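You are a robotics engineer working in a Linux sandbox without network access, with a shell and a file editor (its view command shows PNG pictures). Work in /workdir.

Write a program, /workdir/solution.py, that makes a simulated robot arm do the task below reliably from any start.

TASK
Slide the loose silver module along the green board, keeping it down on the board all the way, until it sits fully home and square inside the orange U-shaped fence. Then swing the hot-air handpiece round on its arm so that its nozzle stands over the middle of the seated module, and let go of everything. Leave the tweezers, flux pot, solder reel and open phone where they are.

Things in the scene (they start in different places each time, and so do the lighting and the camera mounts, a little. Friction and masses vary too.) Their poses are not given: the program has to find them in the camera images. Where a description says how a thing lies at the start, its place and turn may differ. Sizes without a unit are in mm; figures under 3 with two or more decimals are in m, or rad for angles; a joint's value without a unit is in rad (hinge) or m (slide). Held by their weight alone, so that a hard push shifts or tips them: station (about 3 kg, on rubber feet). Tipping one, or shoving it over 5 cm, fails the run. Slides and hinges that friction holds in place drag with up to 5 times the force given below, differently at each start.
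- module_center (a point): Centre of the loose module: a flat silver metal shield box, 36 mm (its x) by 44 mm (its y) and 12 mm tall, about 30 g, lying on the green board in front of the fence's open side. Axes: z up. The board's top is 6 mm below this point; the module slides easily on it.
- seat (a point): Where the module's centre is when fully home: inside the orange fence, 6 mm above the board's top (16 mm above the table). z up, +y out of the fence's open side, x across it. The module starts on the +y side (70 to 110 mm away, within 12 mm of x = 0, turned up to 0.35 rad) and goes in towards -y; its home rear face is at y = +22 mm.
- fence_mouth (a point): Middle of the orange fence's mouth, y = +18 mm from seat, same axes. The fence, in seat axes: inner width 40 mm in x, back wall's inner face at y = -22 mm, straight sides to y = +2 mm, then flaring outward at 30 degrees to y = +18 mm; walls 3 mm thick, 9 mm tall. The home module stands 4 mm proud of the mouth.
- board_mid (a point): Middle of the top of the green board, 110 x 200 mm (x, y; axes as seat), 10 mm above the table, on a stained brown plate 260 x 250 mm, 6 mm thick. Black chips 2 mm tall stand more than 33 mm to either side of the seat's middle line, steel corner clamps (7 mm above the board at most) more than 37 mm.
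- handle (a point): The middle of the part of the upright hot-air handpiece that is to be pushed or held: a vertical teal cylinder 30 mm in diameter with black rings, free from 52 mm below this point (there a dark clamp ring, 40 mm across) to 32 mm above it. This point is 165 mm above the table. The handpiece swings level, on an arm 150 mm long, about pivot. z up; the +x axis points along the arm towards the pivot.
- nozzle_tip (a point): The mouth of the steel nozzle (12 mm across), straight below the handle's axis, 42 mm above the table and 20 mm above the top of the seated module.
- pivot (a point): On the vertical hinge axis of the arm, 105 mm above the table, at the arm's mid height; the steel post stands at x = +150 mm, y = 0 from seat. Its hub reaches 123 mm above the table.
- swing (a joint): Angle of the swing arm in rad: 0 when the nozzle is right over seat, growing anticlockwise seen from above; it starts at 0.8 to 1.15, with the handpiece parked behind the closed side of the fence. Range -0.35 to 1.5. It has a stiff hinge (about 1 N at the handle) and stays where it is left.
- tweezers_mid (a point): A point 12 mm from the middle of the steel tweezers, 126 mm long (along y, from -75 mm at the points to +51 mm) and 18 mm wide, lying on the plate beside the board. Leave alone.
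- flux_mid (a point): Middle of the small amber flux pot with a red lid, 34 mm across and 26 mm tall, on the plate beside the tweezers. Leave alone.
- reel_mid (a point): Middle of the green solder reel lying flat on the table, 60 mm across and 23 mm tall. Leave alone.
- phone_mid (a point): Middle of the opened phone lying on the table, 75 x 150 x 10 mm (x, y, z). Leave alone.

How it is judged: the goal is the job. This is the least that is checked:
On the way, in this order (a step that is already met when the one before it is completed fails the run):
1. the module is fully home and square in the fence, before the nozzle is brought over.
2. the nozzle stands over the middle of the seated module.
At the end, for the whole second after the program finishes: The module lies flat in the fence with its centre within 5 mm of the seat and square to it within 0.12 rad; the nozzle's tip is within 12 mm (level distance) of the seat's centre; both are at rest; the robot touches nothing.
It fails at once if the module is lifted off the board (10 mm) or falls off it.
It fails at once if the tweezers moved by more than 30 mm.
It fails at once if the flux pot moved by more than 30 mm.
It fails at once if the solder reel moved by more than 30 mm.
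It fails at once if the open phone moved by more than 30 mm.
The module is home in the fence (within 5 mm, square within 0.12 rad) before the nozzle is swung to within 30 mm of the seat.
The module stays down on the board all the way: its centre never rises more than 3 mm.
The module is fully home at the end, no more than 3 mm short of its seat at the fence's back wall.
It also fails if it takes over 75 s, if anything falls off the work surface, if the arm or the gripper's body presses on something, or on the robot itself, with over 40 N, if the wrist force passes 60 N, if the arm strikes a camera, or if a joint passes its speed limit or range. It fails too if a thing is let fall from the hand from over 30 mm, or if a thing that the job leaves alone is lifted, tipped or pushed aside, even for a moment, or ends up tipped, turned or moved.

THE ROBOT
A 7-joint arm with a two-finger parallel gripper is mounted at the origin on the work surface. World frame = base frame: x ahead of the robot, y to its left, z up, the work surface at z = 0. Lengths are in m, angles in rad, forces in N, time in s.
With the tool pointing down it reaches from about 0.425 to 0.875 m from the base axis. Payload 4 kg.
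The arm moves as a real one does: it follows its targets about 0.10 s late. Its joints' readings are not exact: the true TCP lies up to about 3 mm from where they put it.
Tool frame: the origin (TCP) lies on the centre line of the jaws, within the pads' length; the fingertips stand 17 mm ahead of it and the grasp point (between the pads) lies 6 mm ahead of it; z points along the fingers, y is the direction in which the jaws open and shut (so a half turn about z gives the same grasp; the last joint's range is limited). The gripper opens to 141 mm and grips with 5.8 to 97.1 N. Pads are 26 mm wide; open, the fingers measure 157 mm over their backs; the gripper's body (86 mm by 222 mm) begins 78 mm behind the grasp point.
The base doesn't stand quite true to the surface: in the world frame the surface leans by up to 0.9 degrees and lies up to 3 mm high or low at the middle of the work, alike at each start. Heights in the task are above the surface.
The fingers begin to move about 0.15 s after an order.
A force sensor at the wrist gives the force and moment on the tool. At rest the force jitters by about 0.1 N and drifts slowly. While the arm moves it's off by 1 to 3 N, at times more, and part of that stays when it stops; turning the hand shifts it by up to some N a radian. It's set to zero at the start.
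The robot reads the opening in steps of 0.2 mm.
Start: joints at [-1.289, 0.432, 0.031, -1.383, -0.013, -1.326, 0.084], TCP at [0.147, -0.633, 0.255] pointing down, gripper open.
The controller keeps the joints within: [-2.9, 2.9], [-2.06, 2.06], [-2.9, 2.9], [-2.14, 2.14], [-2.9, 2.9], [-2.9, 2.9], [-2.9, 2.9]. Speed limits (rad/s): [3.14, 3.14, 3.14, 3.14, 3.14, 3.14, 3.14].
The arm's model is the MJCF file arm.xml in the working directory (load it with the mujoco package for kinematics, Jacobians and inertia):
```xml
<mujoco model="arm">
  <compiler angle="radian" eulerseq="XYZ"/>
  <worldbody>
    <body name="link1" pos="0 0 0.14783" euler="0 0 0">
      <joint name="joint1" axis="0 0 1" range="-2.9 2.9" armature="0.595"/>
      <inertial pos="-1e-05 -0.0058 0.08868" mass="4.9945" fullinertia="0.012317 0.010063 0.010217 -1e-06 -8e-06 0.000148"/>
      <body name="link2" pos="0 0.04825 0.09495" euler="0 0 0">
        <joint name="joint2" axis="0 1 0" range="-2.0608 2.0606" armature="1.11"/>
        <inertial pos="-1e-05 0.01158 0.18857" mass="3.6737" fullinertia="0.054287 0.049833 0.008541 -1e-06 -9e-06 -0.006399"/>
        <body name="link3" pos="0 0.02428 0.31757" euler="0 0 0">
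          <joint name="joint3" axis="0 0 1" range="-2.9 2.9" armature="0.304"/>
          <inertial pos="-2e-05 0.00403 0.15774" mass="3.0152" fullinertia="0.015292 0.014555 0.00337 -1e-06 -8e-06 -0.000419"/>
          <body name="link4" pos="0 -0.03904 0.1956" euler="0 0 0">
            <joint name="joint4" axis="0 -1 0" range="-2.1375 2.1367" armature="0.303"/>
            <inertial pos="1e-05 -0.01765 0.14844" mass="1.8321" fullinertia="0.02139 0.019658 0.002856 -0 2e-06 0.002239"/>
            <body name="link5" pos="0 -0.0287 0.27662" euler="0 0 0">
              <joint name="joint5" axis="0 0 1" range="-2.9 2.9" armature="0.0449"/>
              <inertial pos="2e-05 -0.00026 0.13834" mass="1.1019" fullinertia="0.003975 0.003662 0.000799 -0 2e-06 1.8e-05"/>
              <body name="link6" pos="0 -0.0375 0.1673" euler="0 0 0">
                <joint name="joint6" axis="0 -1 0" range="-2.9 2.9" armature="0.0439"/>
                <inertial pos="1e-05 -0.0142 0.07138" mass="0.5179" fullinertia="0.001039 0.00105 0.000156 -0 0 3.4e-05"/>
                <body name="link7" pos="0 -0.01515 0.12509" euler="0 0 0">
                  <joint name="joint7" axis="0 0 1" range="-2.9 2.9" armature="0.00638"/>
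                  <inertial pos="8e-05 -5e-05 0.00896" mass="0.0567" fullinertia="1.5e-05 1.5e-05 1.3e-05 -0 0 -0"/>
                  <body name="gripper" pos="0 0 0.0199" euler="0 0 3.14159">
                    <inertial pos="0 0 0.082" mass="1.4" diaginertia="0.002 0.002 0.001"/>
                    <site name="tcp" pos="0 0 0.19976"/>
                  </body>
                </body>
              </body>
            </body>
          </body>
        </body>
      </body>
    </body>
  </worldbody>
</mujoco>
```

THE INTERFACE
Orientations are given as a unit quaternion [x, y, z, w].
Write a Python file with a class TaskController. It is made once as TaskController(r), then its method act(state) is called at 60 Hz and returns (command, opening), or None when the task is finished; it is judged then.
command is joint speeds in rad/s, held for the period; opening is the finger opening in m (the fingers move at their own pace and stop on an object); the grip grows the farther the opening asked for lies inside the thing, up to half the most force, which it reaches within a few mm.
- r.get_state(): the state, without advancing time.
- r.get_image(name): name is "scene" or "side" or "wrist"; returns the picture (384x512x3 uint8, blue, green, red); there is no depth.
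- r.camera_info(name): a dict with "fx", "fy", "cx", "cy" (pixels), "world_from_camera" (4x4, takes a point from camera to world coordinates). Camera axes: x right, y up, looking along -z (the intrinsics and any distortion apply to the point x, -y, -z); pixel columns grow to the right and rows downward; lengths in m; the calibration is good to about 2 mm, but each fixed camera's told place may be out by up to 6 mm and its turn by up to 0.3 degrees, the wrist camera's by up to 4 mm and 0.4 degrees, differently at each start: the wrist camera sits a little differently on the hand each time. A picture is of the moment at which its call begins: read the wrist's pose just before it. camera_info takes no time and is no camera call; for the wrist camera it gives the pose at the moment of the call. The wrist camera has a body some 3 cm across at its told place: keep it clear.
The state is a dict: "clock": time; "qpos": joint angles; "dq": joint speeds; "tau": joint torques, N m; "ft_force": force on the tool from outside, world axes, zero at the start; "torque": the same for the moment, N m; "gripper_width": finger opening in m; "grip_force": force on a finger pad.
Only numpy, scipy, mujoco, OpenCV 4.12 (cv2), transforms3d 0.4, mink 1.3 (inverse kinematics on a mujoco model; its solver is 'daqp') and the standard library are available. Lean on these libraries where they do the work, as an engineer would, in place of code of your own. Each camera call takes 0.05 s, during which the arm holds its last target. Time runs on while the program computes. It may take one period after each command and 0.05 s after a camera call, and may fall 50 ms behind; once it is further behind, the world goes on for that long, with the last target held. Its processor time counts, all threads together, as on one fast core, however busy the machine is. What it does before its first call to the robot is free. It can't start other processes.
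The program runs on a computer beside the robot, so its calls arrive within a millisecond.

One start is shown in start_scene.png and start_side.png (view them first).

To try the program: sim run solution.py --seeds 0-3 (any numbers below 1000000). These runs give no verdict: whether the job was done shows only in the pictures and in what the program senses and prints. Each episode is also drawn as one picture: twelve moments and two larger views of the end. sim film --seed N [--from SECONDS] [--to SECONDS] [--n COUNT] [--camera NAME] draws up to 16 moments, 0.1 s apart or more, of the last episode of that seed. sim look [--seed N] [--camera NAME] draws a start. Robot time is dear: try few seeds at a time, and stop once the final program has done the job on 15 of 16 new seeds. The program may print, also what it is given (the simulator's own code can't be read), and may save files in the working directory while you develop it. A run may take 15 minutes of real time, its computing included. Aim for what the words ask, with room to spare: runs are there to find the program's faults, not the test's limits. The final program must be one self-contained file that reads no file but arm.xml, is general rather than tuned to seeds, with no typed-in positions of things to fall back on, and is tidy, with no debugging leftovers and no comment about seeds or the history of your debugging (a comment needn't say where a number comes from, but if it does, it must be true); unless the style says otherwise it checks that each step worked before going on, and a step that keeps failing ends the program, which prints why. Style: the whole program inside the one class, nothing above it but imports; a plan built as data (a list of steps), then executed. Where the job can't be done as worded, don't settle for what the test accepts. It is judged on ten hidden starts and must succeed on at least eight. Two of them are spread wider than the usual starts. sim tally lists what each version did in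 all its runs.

View /workdir/start_scene.png

View /workdir/start_side.png

```bash
cd /workdir; ls -la; sim --help; sim run --help; sim look --help; sim film --help; nproc; python -V
```

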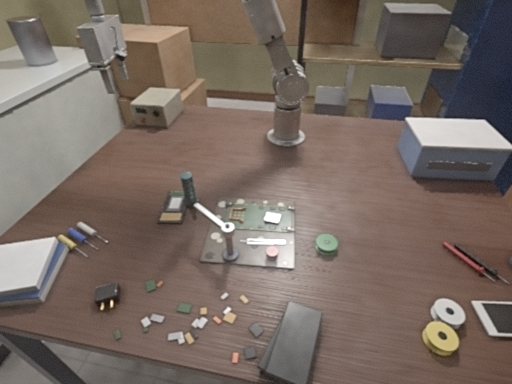

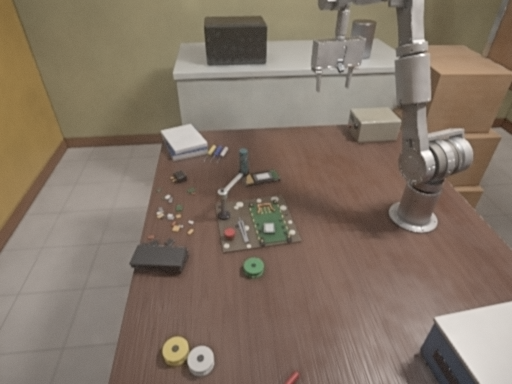

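```text
total 520
drwxr-xr-x  3 agent agent   4096 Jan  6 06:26 .
drwxr-xr-x 23 root  root    4096 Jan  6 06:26 ..
-rw-r--r--  1 agent agent   2415 Jan  1  1970 arm.xml
drwxr-xr-x  2 agent agent   4096 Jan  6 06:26 pics
-rw-r--r--  1 agent agent 272756 Jan  1  1970 start_scene.png
-rw-r--r--  1 agent agent 239239 Jan  1  1970 start_side.png
usage: sim [-h] {run,look,film,tally} ...

positional arguments:
  {run,look,film,tally}

options:
  -h, --help            show this help message and exit
usage: sim run [-h] [--seeds SEEDS] [--film] program

positional arguments:
  program

options:
  -h, --help     show this help message and exit
  --seeds SEEDS
  --film
usage: sim look [-h] [--seed SEED] [--camera CAMERA]

options:
  -h, --help       show this help message and exit
  --seed SEED
  --camera CAMERA
usage: sim film [-h] [--seed SEED] [--from START] [--to STOP] [--n N]
                [--camera CAMERA]

options:
  -h, --help       show this help message and exit
  --seed SEED
  --from START
  --to STOP
  --n N
  --camera CAMERA
4
Python 3.13.15
```

```bash
cd /workdir; mkdir -p dev; cat > dev/p0.py <<'E'
import numpy as np, cv2, pickle
class TaskController:
    def __init__(s,r):
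        s.r=r
        np.set_printoptions(precision=4,suppress=True)
        print(r.get_state())
        for n in ("scene","side","wrist"):
            print(n,r.camera_info(n))
            cv2.imwrite(f"/workdir/dev/{n}.png",r.get_image(n))
    def act(s,st): return None
E
sim run dev/p0.py --seeds 0; for s in 1 2 3; do sim look --seed $s; done; ls pics dev
```

```text
seed 0: ran (1.45 s)
  peaks (forces smoothed over 0.04 s; joint_speed as a share of its limit): {'wrist_N': 0.11, 'joint_speed': 0.0}
  printed:
    {'clock': 0.0, 'qpos': array([-1.2923,  0.4325,  0.0342, -1.3882, -0.0132, -1.3247,  0.0853]), 'dq': array([-0.0021, -0.0013, -0.0017, -0.0002,  0.001 ,  0.0033,  0.0006]), 'tau': array([ -0.0118, -43.9252,  -1.9955,  14.7265,  -1.6112,  -0.0891,
             0.0138]), 'ft_force': array([0., 0., 0.]), 'torque': array([-0.0014, -0.0009, -0.0021]), 'grip_force': 0.0, 'gripper_width': 0.14061600000000002}
    scene {'fx': 298.1929250968325, 'fy': 298.1929250968325, 'cx': 256.7797057211459, 'cy': 192.48703792015252, 'world_from_camera': array([[-0.1785, -0.6604,  0.7294,  1.1328],
           [ 0.9839, -0.1261,  0.1266,  0.0949],
           [ 0.0084,  0.7403,  0.6723,  0.6593],
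           [ 0.    ,  0.    ,  0.    ,  1.    ]])}
    side {'fx': 348.34726431669645, 'fy': 348.34726431669645, 'cx': 256.5201412052702, 'cy': 190.92306745628989, 'world_from_camera': array([[-0.9933, -0.0493,  0.1045,  0.671 ],
           [ 0.113 , -0.6044,  0.7886,  0.8794],
           [ 0.0243,  0.7952,  0.6059,  0.8075],
           [ 0.    ,  0.    ,  0.    ,  1.    ]])}
    wrist {'fx': 280.286186483728, 'fy': 280.286186483728, 'cx': 256.33996575383975, 'cy': 192.54516946443417, 'world_from_camera': array([[-0.9741,  0.2185,  0.0577,  0.1673],
           [-0.226 , -0.9407, -0.2529, -0.7106],
           [-0.001 , -0.2593,  0.9658,  0.4333],
           [ 0.    ,  0.    ,  0.    ,  1.    ]])}
1 run
picture: /workdir/pics/look_1.png
picture: /workdir/pics/look_2.png
picture: /workdir/pics/look_3.png
dev:
p0.py
scene.png
side.png
wrist.png

pics:
look_1.png
look_2.png
look_3.png
```

View /workdir/pics/look_1.png

View /workdir/pics/look_2.png

View /workdir/pics/look_3.png

View /workdir/dev/wrist.png

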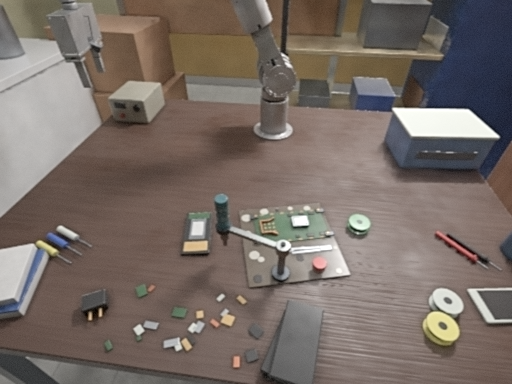

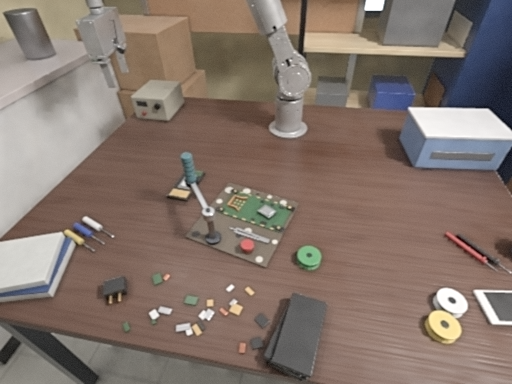

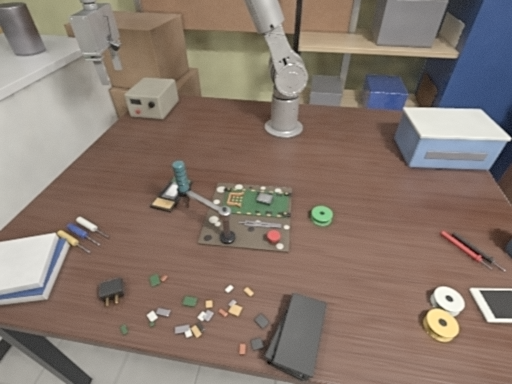

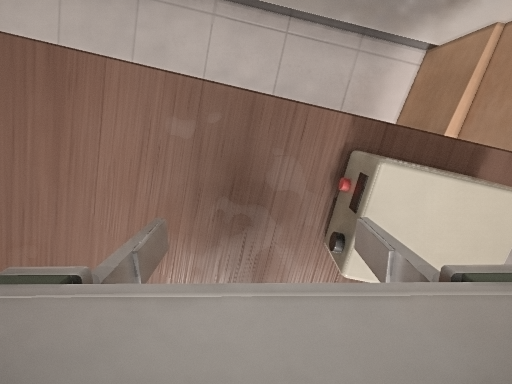

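```bash
cd /workdir; cat > dev/a.py <<'E'
import numpy as np, cv2, mujoco
np.set_printoptions(precision=4,suppress=True)
m=mujoco.MjModel.from_xml_path('arm.xml');d=mujoco.MjData(m)
d.qpos[:]=[-1.2923,  0.4325,  0.0342, -1.3882, -0.0132, -1.3247,  0.0853];mujoco.mj_forward(m,d)
T=np.eye(4);T[:3,:3]=d.site_xmat[0].reshape(3,3);T[:3,3]=d.site_xpos[0];print(T)
W=np.array([[-0.9741,  0.2185,  0.0577,  0.1673],[-0.226 , -0.9407, -0.2529, -0.7106],[-0.001 , -0.2593,  0.9658,  0.4333],[0,0,0,1]])
print(np.linalg.inv(T)@W)
C={'scene':(298.19,256.78,192.49,[[-0.1785, -0.6604,  0.7294,  1.1328],[ 0.9839, -0.1261,  0.1266,  0.0949],[ 0.0084,  0.7403,  0.6723,  0.6593],[0,0,0,1]]),
'side':(348.35,256.52,190.92,[[-0.9933, -0.0493,  0.1045,  0.671 ],[ 0.113 , -0.6044,  0.7886,  0.8794],[ 0.0243,  0.7952,  0.6059,  0.8075],[0,0,0,1]])}
o=[]
for n,(f,cx,cy,W) in C.items():
    im=cv2.imread(f'dev/{n}.png');P=np.array([[f,0,cx],[0,f,cy],[0,0,1]])@np.diag([1,-1,-1])@np.linalg.inv(W)[:3]
    A=np.array([[.001,0,.3],[0,-.001,.4],[0,0,.01],[0,0,1]])
    o.append(cv2.warpPerspective(im,P@A,(700,800),flags=cv2.WARP_INVERSE_MAP|cv2.INTER_CUBIC))
cv2.imwrite('dev/o.png',np.hstack(o))
E
python dev/a.py
```

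View /workdir/dev/o.png

```text
[[ 0.2256 -0.9742  0.0004  0.1469]
 [-0.9742 -0.2256  0.0039 -0.6316]
 [-0.0037 -0.0012 -1.      0.2532]
 [ 0.      0.      0.      1.    ]]
[[ 0.0005  0.9667  0.2558  0.0809]
 [ 1.     -0.0004 -0.0004 -0.0023]
 [-0.0002  0.2557 -0.9667 -0.1804]
 [ 0.      0.      0.      1.    ]]
```

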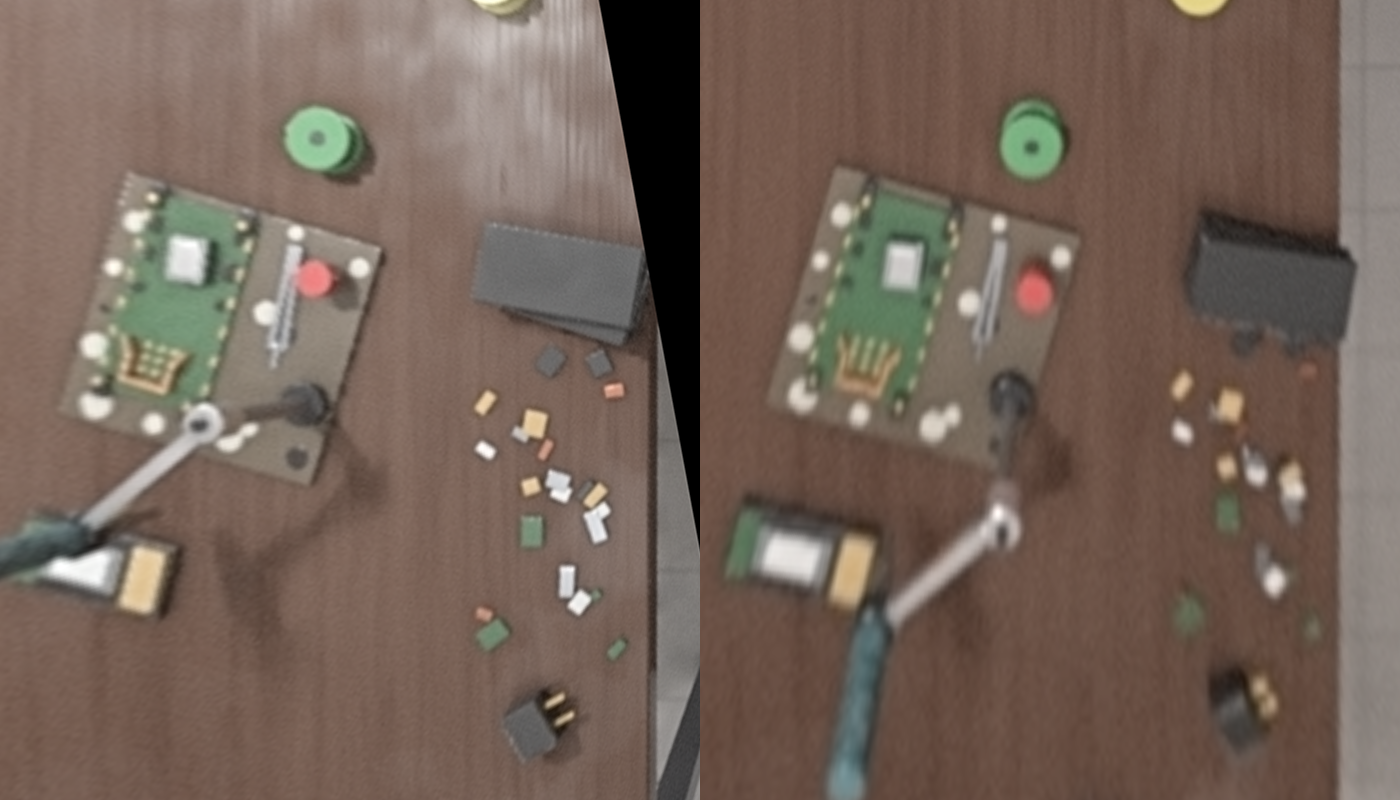

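```bash
cd /workdir; cat > dev/p1.py <<'E'
import numpy as np, cv2, pickle, mujoco, mink, time
from scipy.spatial.transform import Rotation
class TaskController:
    DT=1/60
    def __init__(s,r):
        s.r=r
        s.model=mujoco.MjModel.from_xml_path('arm.xml'); s.data=mujoco.MjData(s.model)
        s.cfg=mink.Configuration(s.model)
        s.ft=mink.FrameTask('tcp','site',1.0,0.3,lm_damping=1e-3)
        s.pt=mink.PostureTask(s.model,cost=np.array([0,0,.02,0,0,0,0]))
        s.pt.set_target(np.zeros(7))
        s.lim=[mink.ConfigurationLimit(s.model)]
        s.st=r.get_state(); s.q=s.st['qpos'].copy(); s.cfg.update(s.q)
        s.open=.14; s.g=s.run(); s.log=[]
        np.set_printoptions(precision=4,suppress=True)
    def fk(s,q):
        s.data.qpos[:]=q; mujoco.mj_kinematics(s.model,s.data)
        T=np.eye(4);T[:3,:3]=s.data.site_xmat[0].reshape(3,3);T[:3,3]=s.data.site_xpos[0];return T
    def pose(s,p,yaw):
        T=np.eye(4);c,n=np.cos(yaw),np.sin(yaw);T[:3,:3]=[[c,n,0],[n,-c,0],[0,0,-1]];T[:3,3]=p;return T
    def servo(s,T):
        s.ft.set_target(mink.SE3.from_matrix(T))
        for _ in range(2):
            s.cfg.integrate_inplace(mink.solve_ik(s.cfg,[s.ft,s.pt],s.DT,'daqp',damping=1e-6,limits=s.lim),s.DT)
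        v=np.clip((s.cfg.q-s.q)/s.DT,-2,2); s.q=s.q+v*s.DT; return v
    def move(s,p,yaw,dur):
        T=s.fk(s.q);p0=T[:3,3].copy();y0=np.arctan2(T[1,0],T[0,0]);n=int(dur*60)
        for i in range(1,n+1):
            u=i/n;u=u**3*(10-15*u+6*u*u)
            yield s.servo(s.pose(p0+(np.array(p)-p0)*u,y0+(yaw-y0)*u))
        for i in range(30): yield np.zeros(7)
    def snap(s,n='wrist'):
        st=s.r.get_state();ci=s.r.camera_info(n);im=s.r.get_image(n)
        s.log.append((n,ci,im,s.fk(st['qpos']),st))
        print(n,st['clock'],st['qpos'],(s.fk(st['qpos'])-s.fk(s.q))[:3,3],st['ft_force'],st['gripper_width'])
    def board(s):
        n,ci,im=s.log[1][:3]
        P=np.array([[ci['fx'],0,ci['cx']],[0,ci['fy'],ci['cy']],[0,0,1]])@np.diag([1,-1,-1])@np.linalg.inv(ci['world_from_camera'])[:3]
        A=np.array([[.002,0,.25],[0,.002,-.45],[0,0,.01],[0,0,1]])
        o=cv2.warpPerspective(im,P@A,(350,450),flags=cv2.WARP_INVERSE_MAP|cv2.INTER_LINEAR)
        h=cv2.cvtColor(o,cv2.COLOR_BGR2HSV);m=cv2.inRange(h,(40,50,30),(85,255,255))
        c=max(cv2.findContours(m,cv2.RETR_EXTERNAL,cv2.CHAIN_APPROX_SIMPLE)[0],key=cv2.contourArea)
        (x,y),(w,h),a=cv2.minAreaRect(c);a=np.radians(a if w<h else a-90)
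        a=(a+np.pi/2)%np.pi-np.pi/2
        print(x*.002+.25,y*.002-.45,w*2,h*2,a)
        return np.array([x*.002+.25,y*.002-.45,0]),a
    def run(s):
        s.snap('scene');s.snap('side')
        c,a=s.board();R=Rotation.from_euler('z',a).as_matrix();s.open=.016
        yw=a-np.pi/2
        yield from s.move(c+R@[0.03,0,.28],yw,2.5);s.snap()
        yield from s.move(c+R@[0.03,-.1,.28],yw,1.);s.snap()
        yield from s.move(c+R@[0.0,.08,.25],yw,1.2);s.snap()
        yield from s.move(c+R@[0.0,.08,.10],yw,1.2);s.snap()
        yield from s.move(c+R@[0.0,.10,.06],yw,1.);s.snap()
        yield from s.move(c+R@[0.0,.0,.06],yw,1.);s.snap()
        pickle.dump(s.log,open(f'/workdir/dev/log_{c[0]:.3f}.pkl','wb'))
    def act(s,st):
        s.st=st
        v=next(s.g,None)
        return None if v is None else (v,s.open)
E
sim run dev/p1.py --seeds 0-2
cat > dev/b.py <<'E'
import pickle,glob,cv2,numpy as np
for k,f in enumerate(sorted(glob.glob('dev/log_*.pkl'))):
    L=[l[2] for l in pickle.load(open(f,'rb'))[2:]]
    cv2.imwrite(f'dev/o{k}.png',np.vstack([np.hstack(L[:3]),np.hstack(L[3:])]))
E
python dev/b.py
```

View /workdir/dev/o0.png

View /workdir/dev/o1.png

View /workdir/dev/o2.png

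```text
seed 0: ran (12.6 s)
  peaks (forces smoothed over 0.04 s; joint_speed as a share of its limit): {'wrist_N': 2.93, 'joint_speed': 0.58}
  printed:
    scene 0.0 [-1.2923  0.4325  0.0342 -1.3882 -0.0132 -1.3247  0.0853] [0. 0. 0.] [0. 0. 0.] 0.14061600000000002
    side 0.05 [-1.2922  0.4325  0.0342 -1.3881 -0.0132 -1.3247  0.0853] [ 0. -0.  0.] [0.1914 0.0095 0.0129] 0.14061600000000002
    0.48412269592285156 0.10606964111328127 195.12539672851562 104.70953369140625 -0.2691675555870716
    wrist 3.1 [ 0.2842  0.1831 -0.0035 -1.6628  0.0005 -1.2957  2.1199] [0.0002 0.0003 0.0021] [ 0.9293  0.0389 -0.0507] 0.016120000000000002
    wrist 4.65 [ 0.1084  0.1153 -0.0014 -1.7428 -0.0001 -1.2803  1.9404] [0.0017 0.0026 0.002 ] [ 0.6437 -0.2557 -0.066 ] 0.016120000000000002
    wrist 6.4 [ 0.4406  0.2295 -0.003  -1.6757  0.0002 -1.2355  2.2758] [0.0005 0.0007 0.0021] [ 0.7282 -0.2701 -0.1596] 0.016120000000000002
    wrist 8.15 [ 0.4401  0.3739 -0.0034 -1.8619 -0.0003 -0.902   2.2758] [0.0023 0.0008 0.002 ] [0.795  0.0322 0.0339] 0.016120000000000002
    wrist 9.7 [ 0.4685  0.4453 -0.0038 -1.866  -0.0003 -0.8266  2.3034] [0.0022 0.001  0.0018] [ 0.6056 -0.2539  0.1881] 0.016120000000000002
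    wrist 11.25 [ 0.3164  0.3646 -0.002  -1.998   0.0005 -0.7754  2.1504] [0.0023 0.0018 0.0017] [ 0.5628 -0.2765 -0.2293] 0.016120000000000002
seed 1: ran (12.6 s)
  peaks (forces smoothed over 0.04 s; joint_speed as a share of its limit): {'wrist_N': 2.33, 'joint_speed': 0.48}
  printed:
    scene 0.0 [-1.2922  0.4325  0.0342 -1.3882 -0.0132 -1.3246  0.0853] [0. 0. 0.] [0. 0. 0.] 0.14061600000000002
    side 0.05 [-1.2922  0.4325  0.0342 -1.3882 -0.0132 -1.3246  0.0853] [0. 0. 0.] [0.1162 0.0123 0.0251] 0.14061600000000002
    0.5479991455078125 0.10331555175781254 106.44723510742188 197.3209686279297 0.27365934295014016
    wrist 3.1 [ 0.2759  0.3064 -0.0035 -1.5037  0.0003 -1.3323  1.5687] [-0.0001  0.0003  0.0022] [-0.2828  0.1501  0.1682] 0.016120000000000002
    wrist 4.65 [ 0.1076  0.338  -0.0026 -1.4601 -0.0008 -1.3401  1.4   ] [0.0015 0.0004 0.0023] [ 0.1254 -0.0562 -0.024 ] 0.016120000000000002
    wrist 6.4 [ 0.4197  0.2646 -0.0031 -1.63    0.0004 -1.2435  1.7126] [0.0014 0.0011 0.0021] [-0.0969  0.258   0.0933] 0.016120000000000002
    wrist 8.15 [ 0.4193  0.4041 -0.0034 -1.8148 -0.0002 -0.9187  1.7122] [0.0024 0.0008 0.0021] [0.3406 0.0851 0.28  ] 0.016120000000000002
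    wrist 9.7 [ 0.4574  0.4582 -0.0035 -1.8443 -0.0003 -0.8354  1.7477] [0.0019 0.0021 0.0019] [0.24   0.243  0.2076] 0.016120000000000002
    wrist 11.25 [ 0.2775  0.4582 -0.0037 -1.8451 -0.0001 -0.8352  1.5677] [0.0021 0.0014 0.0016] [0.2429 0.157  0.0009] 0.016120000000000002
seed 2: ran (12.6 s)
  peaks (forces smoothed over 0.04 s; joint_speed as a share of its limit): {'wrist_N': 2.7, 'joint_speed': 0.47}
  printed:
    scene 0.0 [-1.2922  0.4325  0.0342 -1.3882 -0.0132 -1.3246  0.0853] [0. 0. 0.] [0. 0. 0.] 0.14061600000000002
    side 0.05 [-1.2922  0.4325  0.0342 -1.3881 -0.0132 -1.3246  0.0853] [0. 0. 0.] [ 0.1094  0.072  -0.0863] 0.14061600000000002
    0.5305294494628907 -0.022882385253906234 193.5434112548828 101.3798828125 -0.2449785960380999
    wrist 3.1 [ 0.0351  0.2551 -0.0035 -1.572   0.0003 -1.3144  1.8467] [0.0003 0.0002 0.0022] [ 0.0292 -0.1941 -0.2118] 0.016120000000000002
    wrist 4.65 [-0.1417  0.2359 -0.0025 -1.5965 -0.0005 -1.3055  1.6681] [0.0019 0.0007 0.0023] [ 0.2144 -0.1663  0.1767] 0.016120000000000002
    wrist 6.4 [ 0.1896  0.2575 -0.0032 -1.6398  0.0003 -1.2414  2.0009] [0.0013 0.0007 0.002 ] [-0.0549 -0.4232 -0.0834] 0.016120000000000002
    wrist 8.15 [ 0.1891  0.398  -0.0034 -1.8244 -0.0003 -0.9154  2.0005] [0.0024 0.0003 0.002 ] [ 0.1626 -0.2369  0.0149] 0.016120000000000002
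    wrist 9.7 [ 0.2235  0.4609 -0.0039 -1.8397 -0.0003 -0.8373  2.033 ] [0.0023 0.0011 0.0019] [-0.0766 -0.3098  0.0505] 0.016120000000000002
    wrist 11.25 [ 0.0488  0.4179 -0.0014 -1.9118  0.0005 -0.8086  1.8609] [0.0026 0.0004 0.0016] [-0.1666 -0.158  -0.0057] 0.016120000000000002
seed 0 drawn, picture: /workdir/pics/film_4_0.png
seed 1 drawn, picture: /workdir/pics/film_4_1.png
seed 2 drawn, picture: /workdir/pics/film_4_2.png
3 run
```

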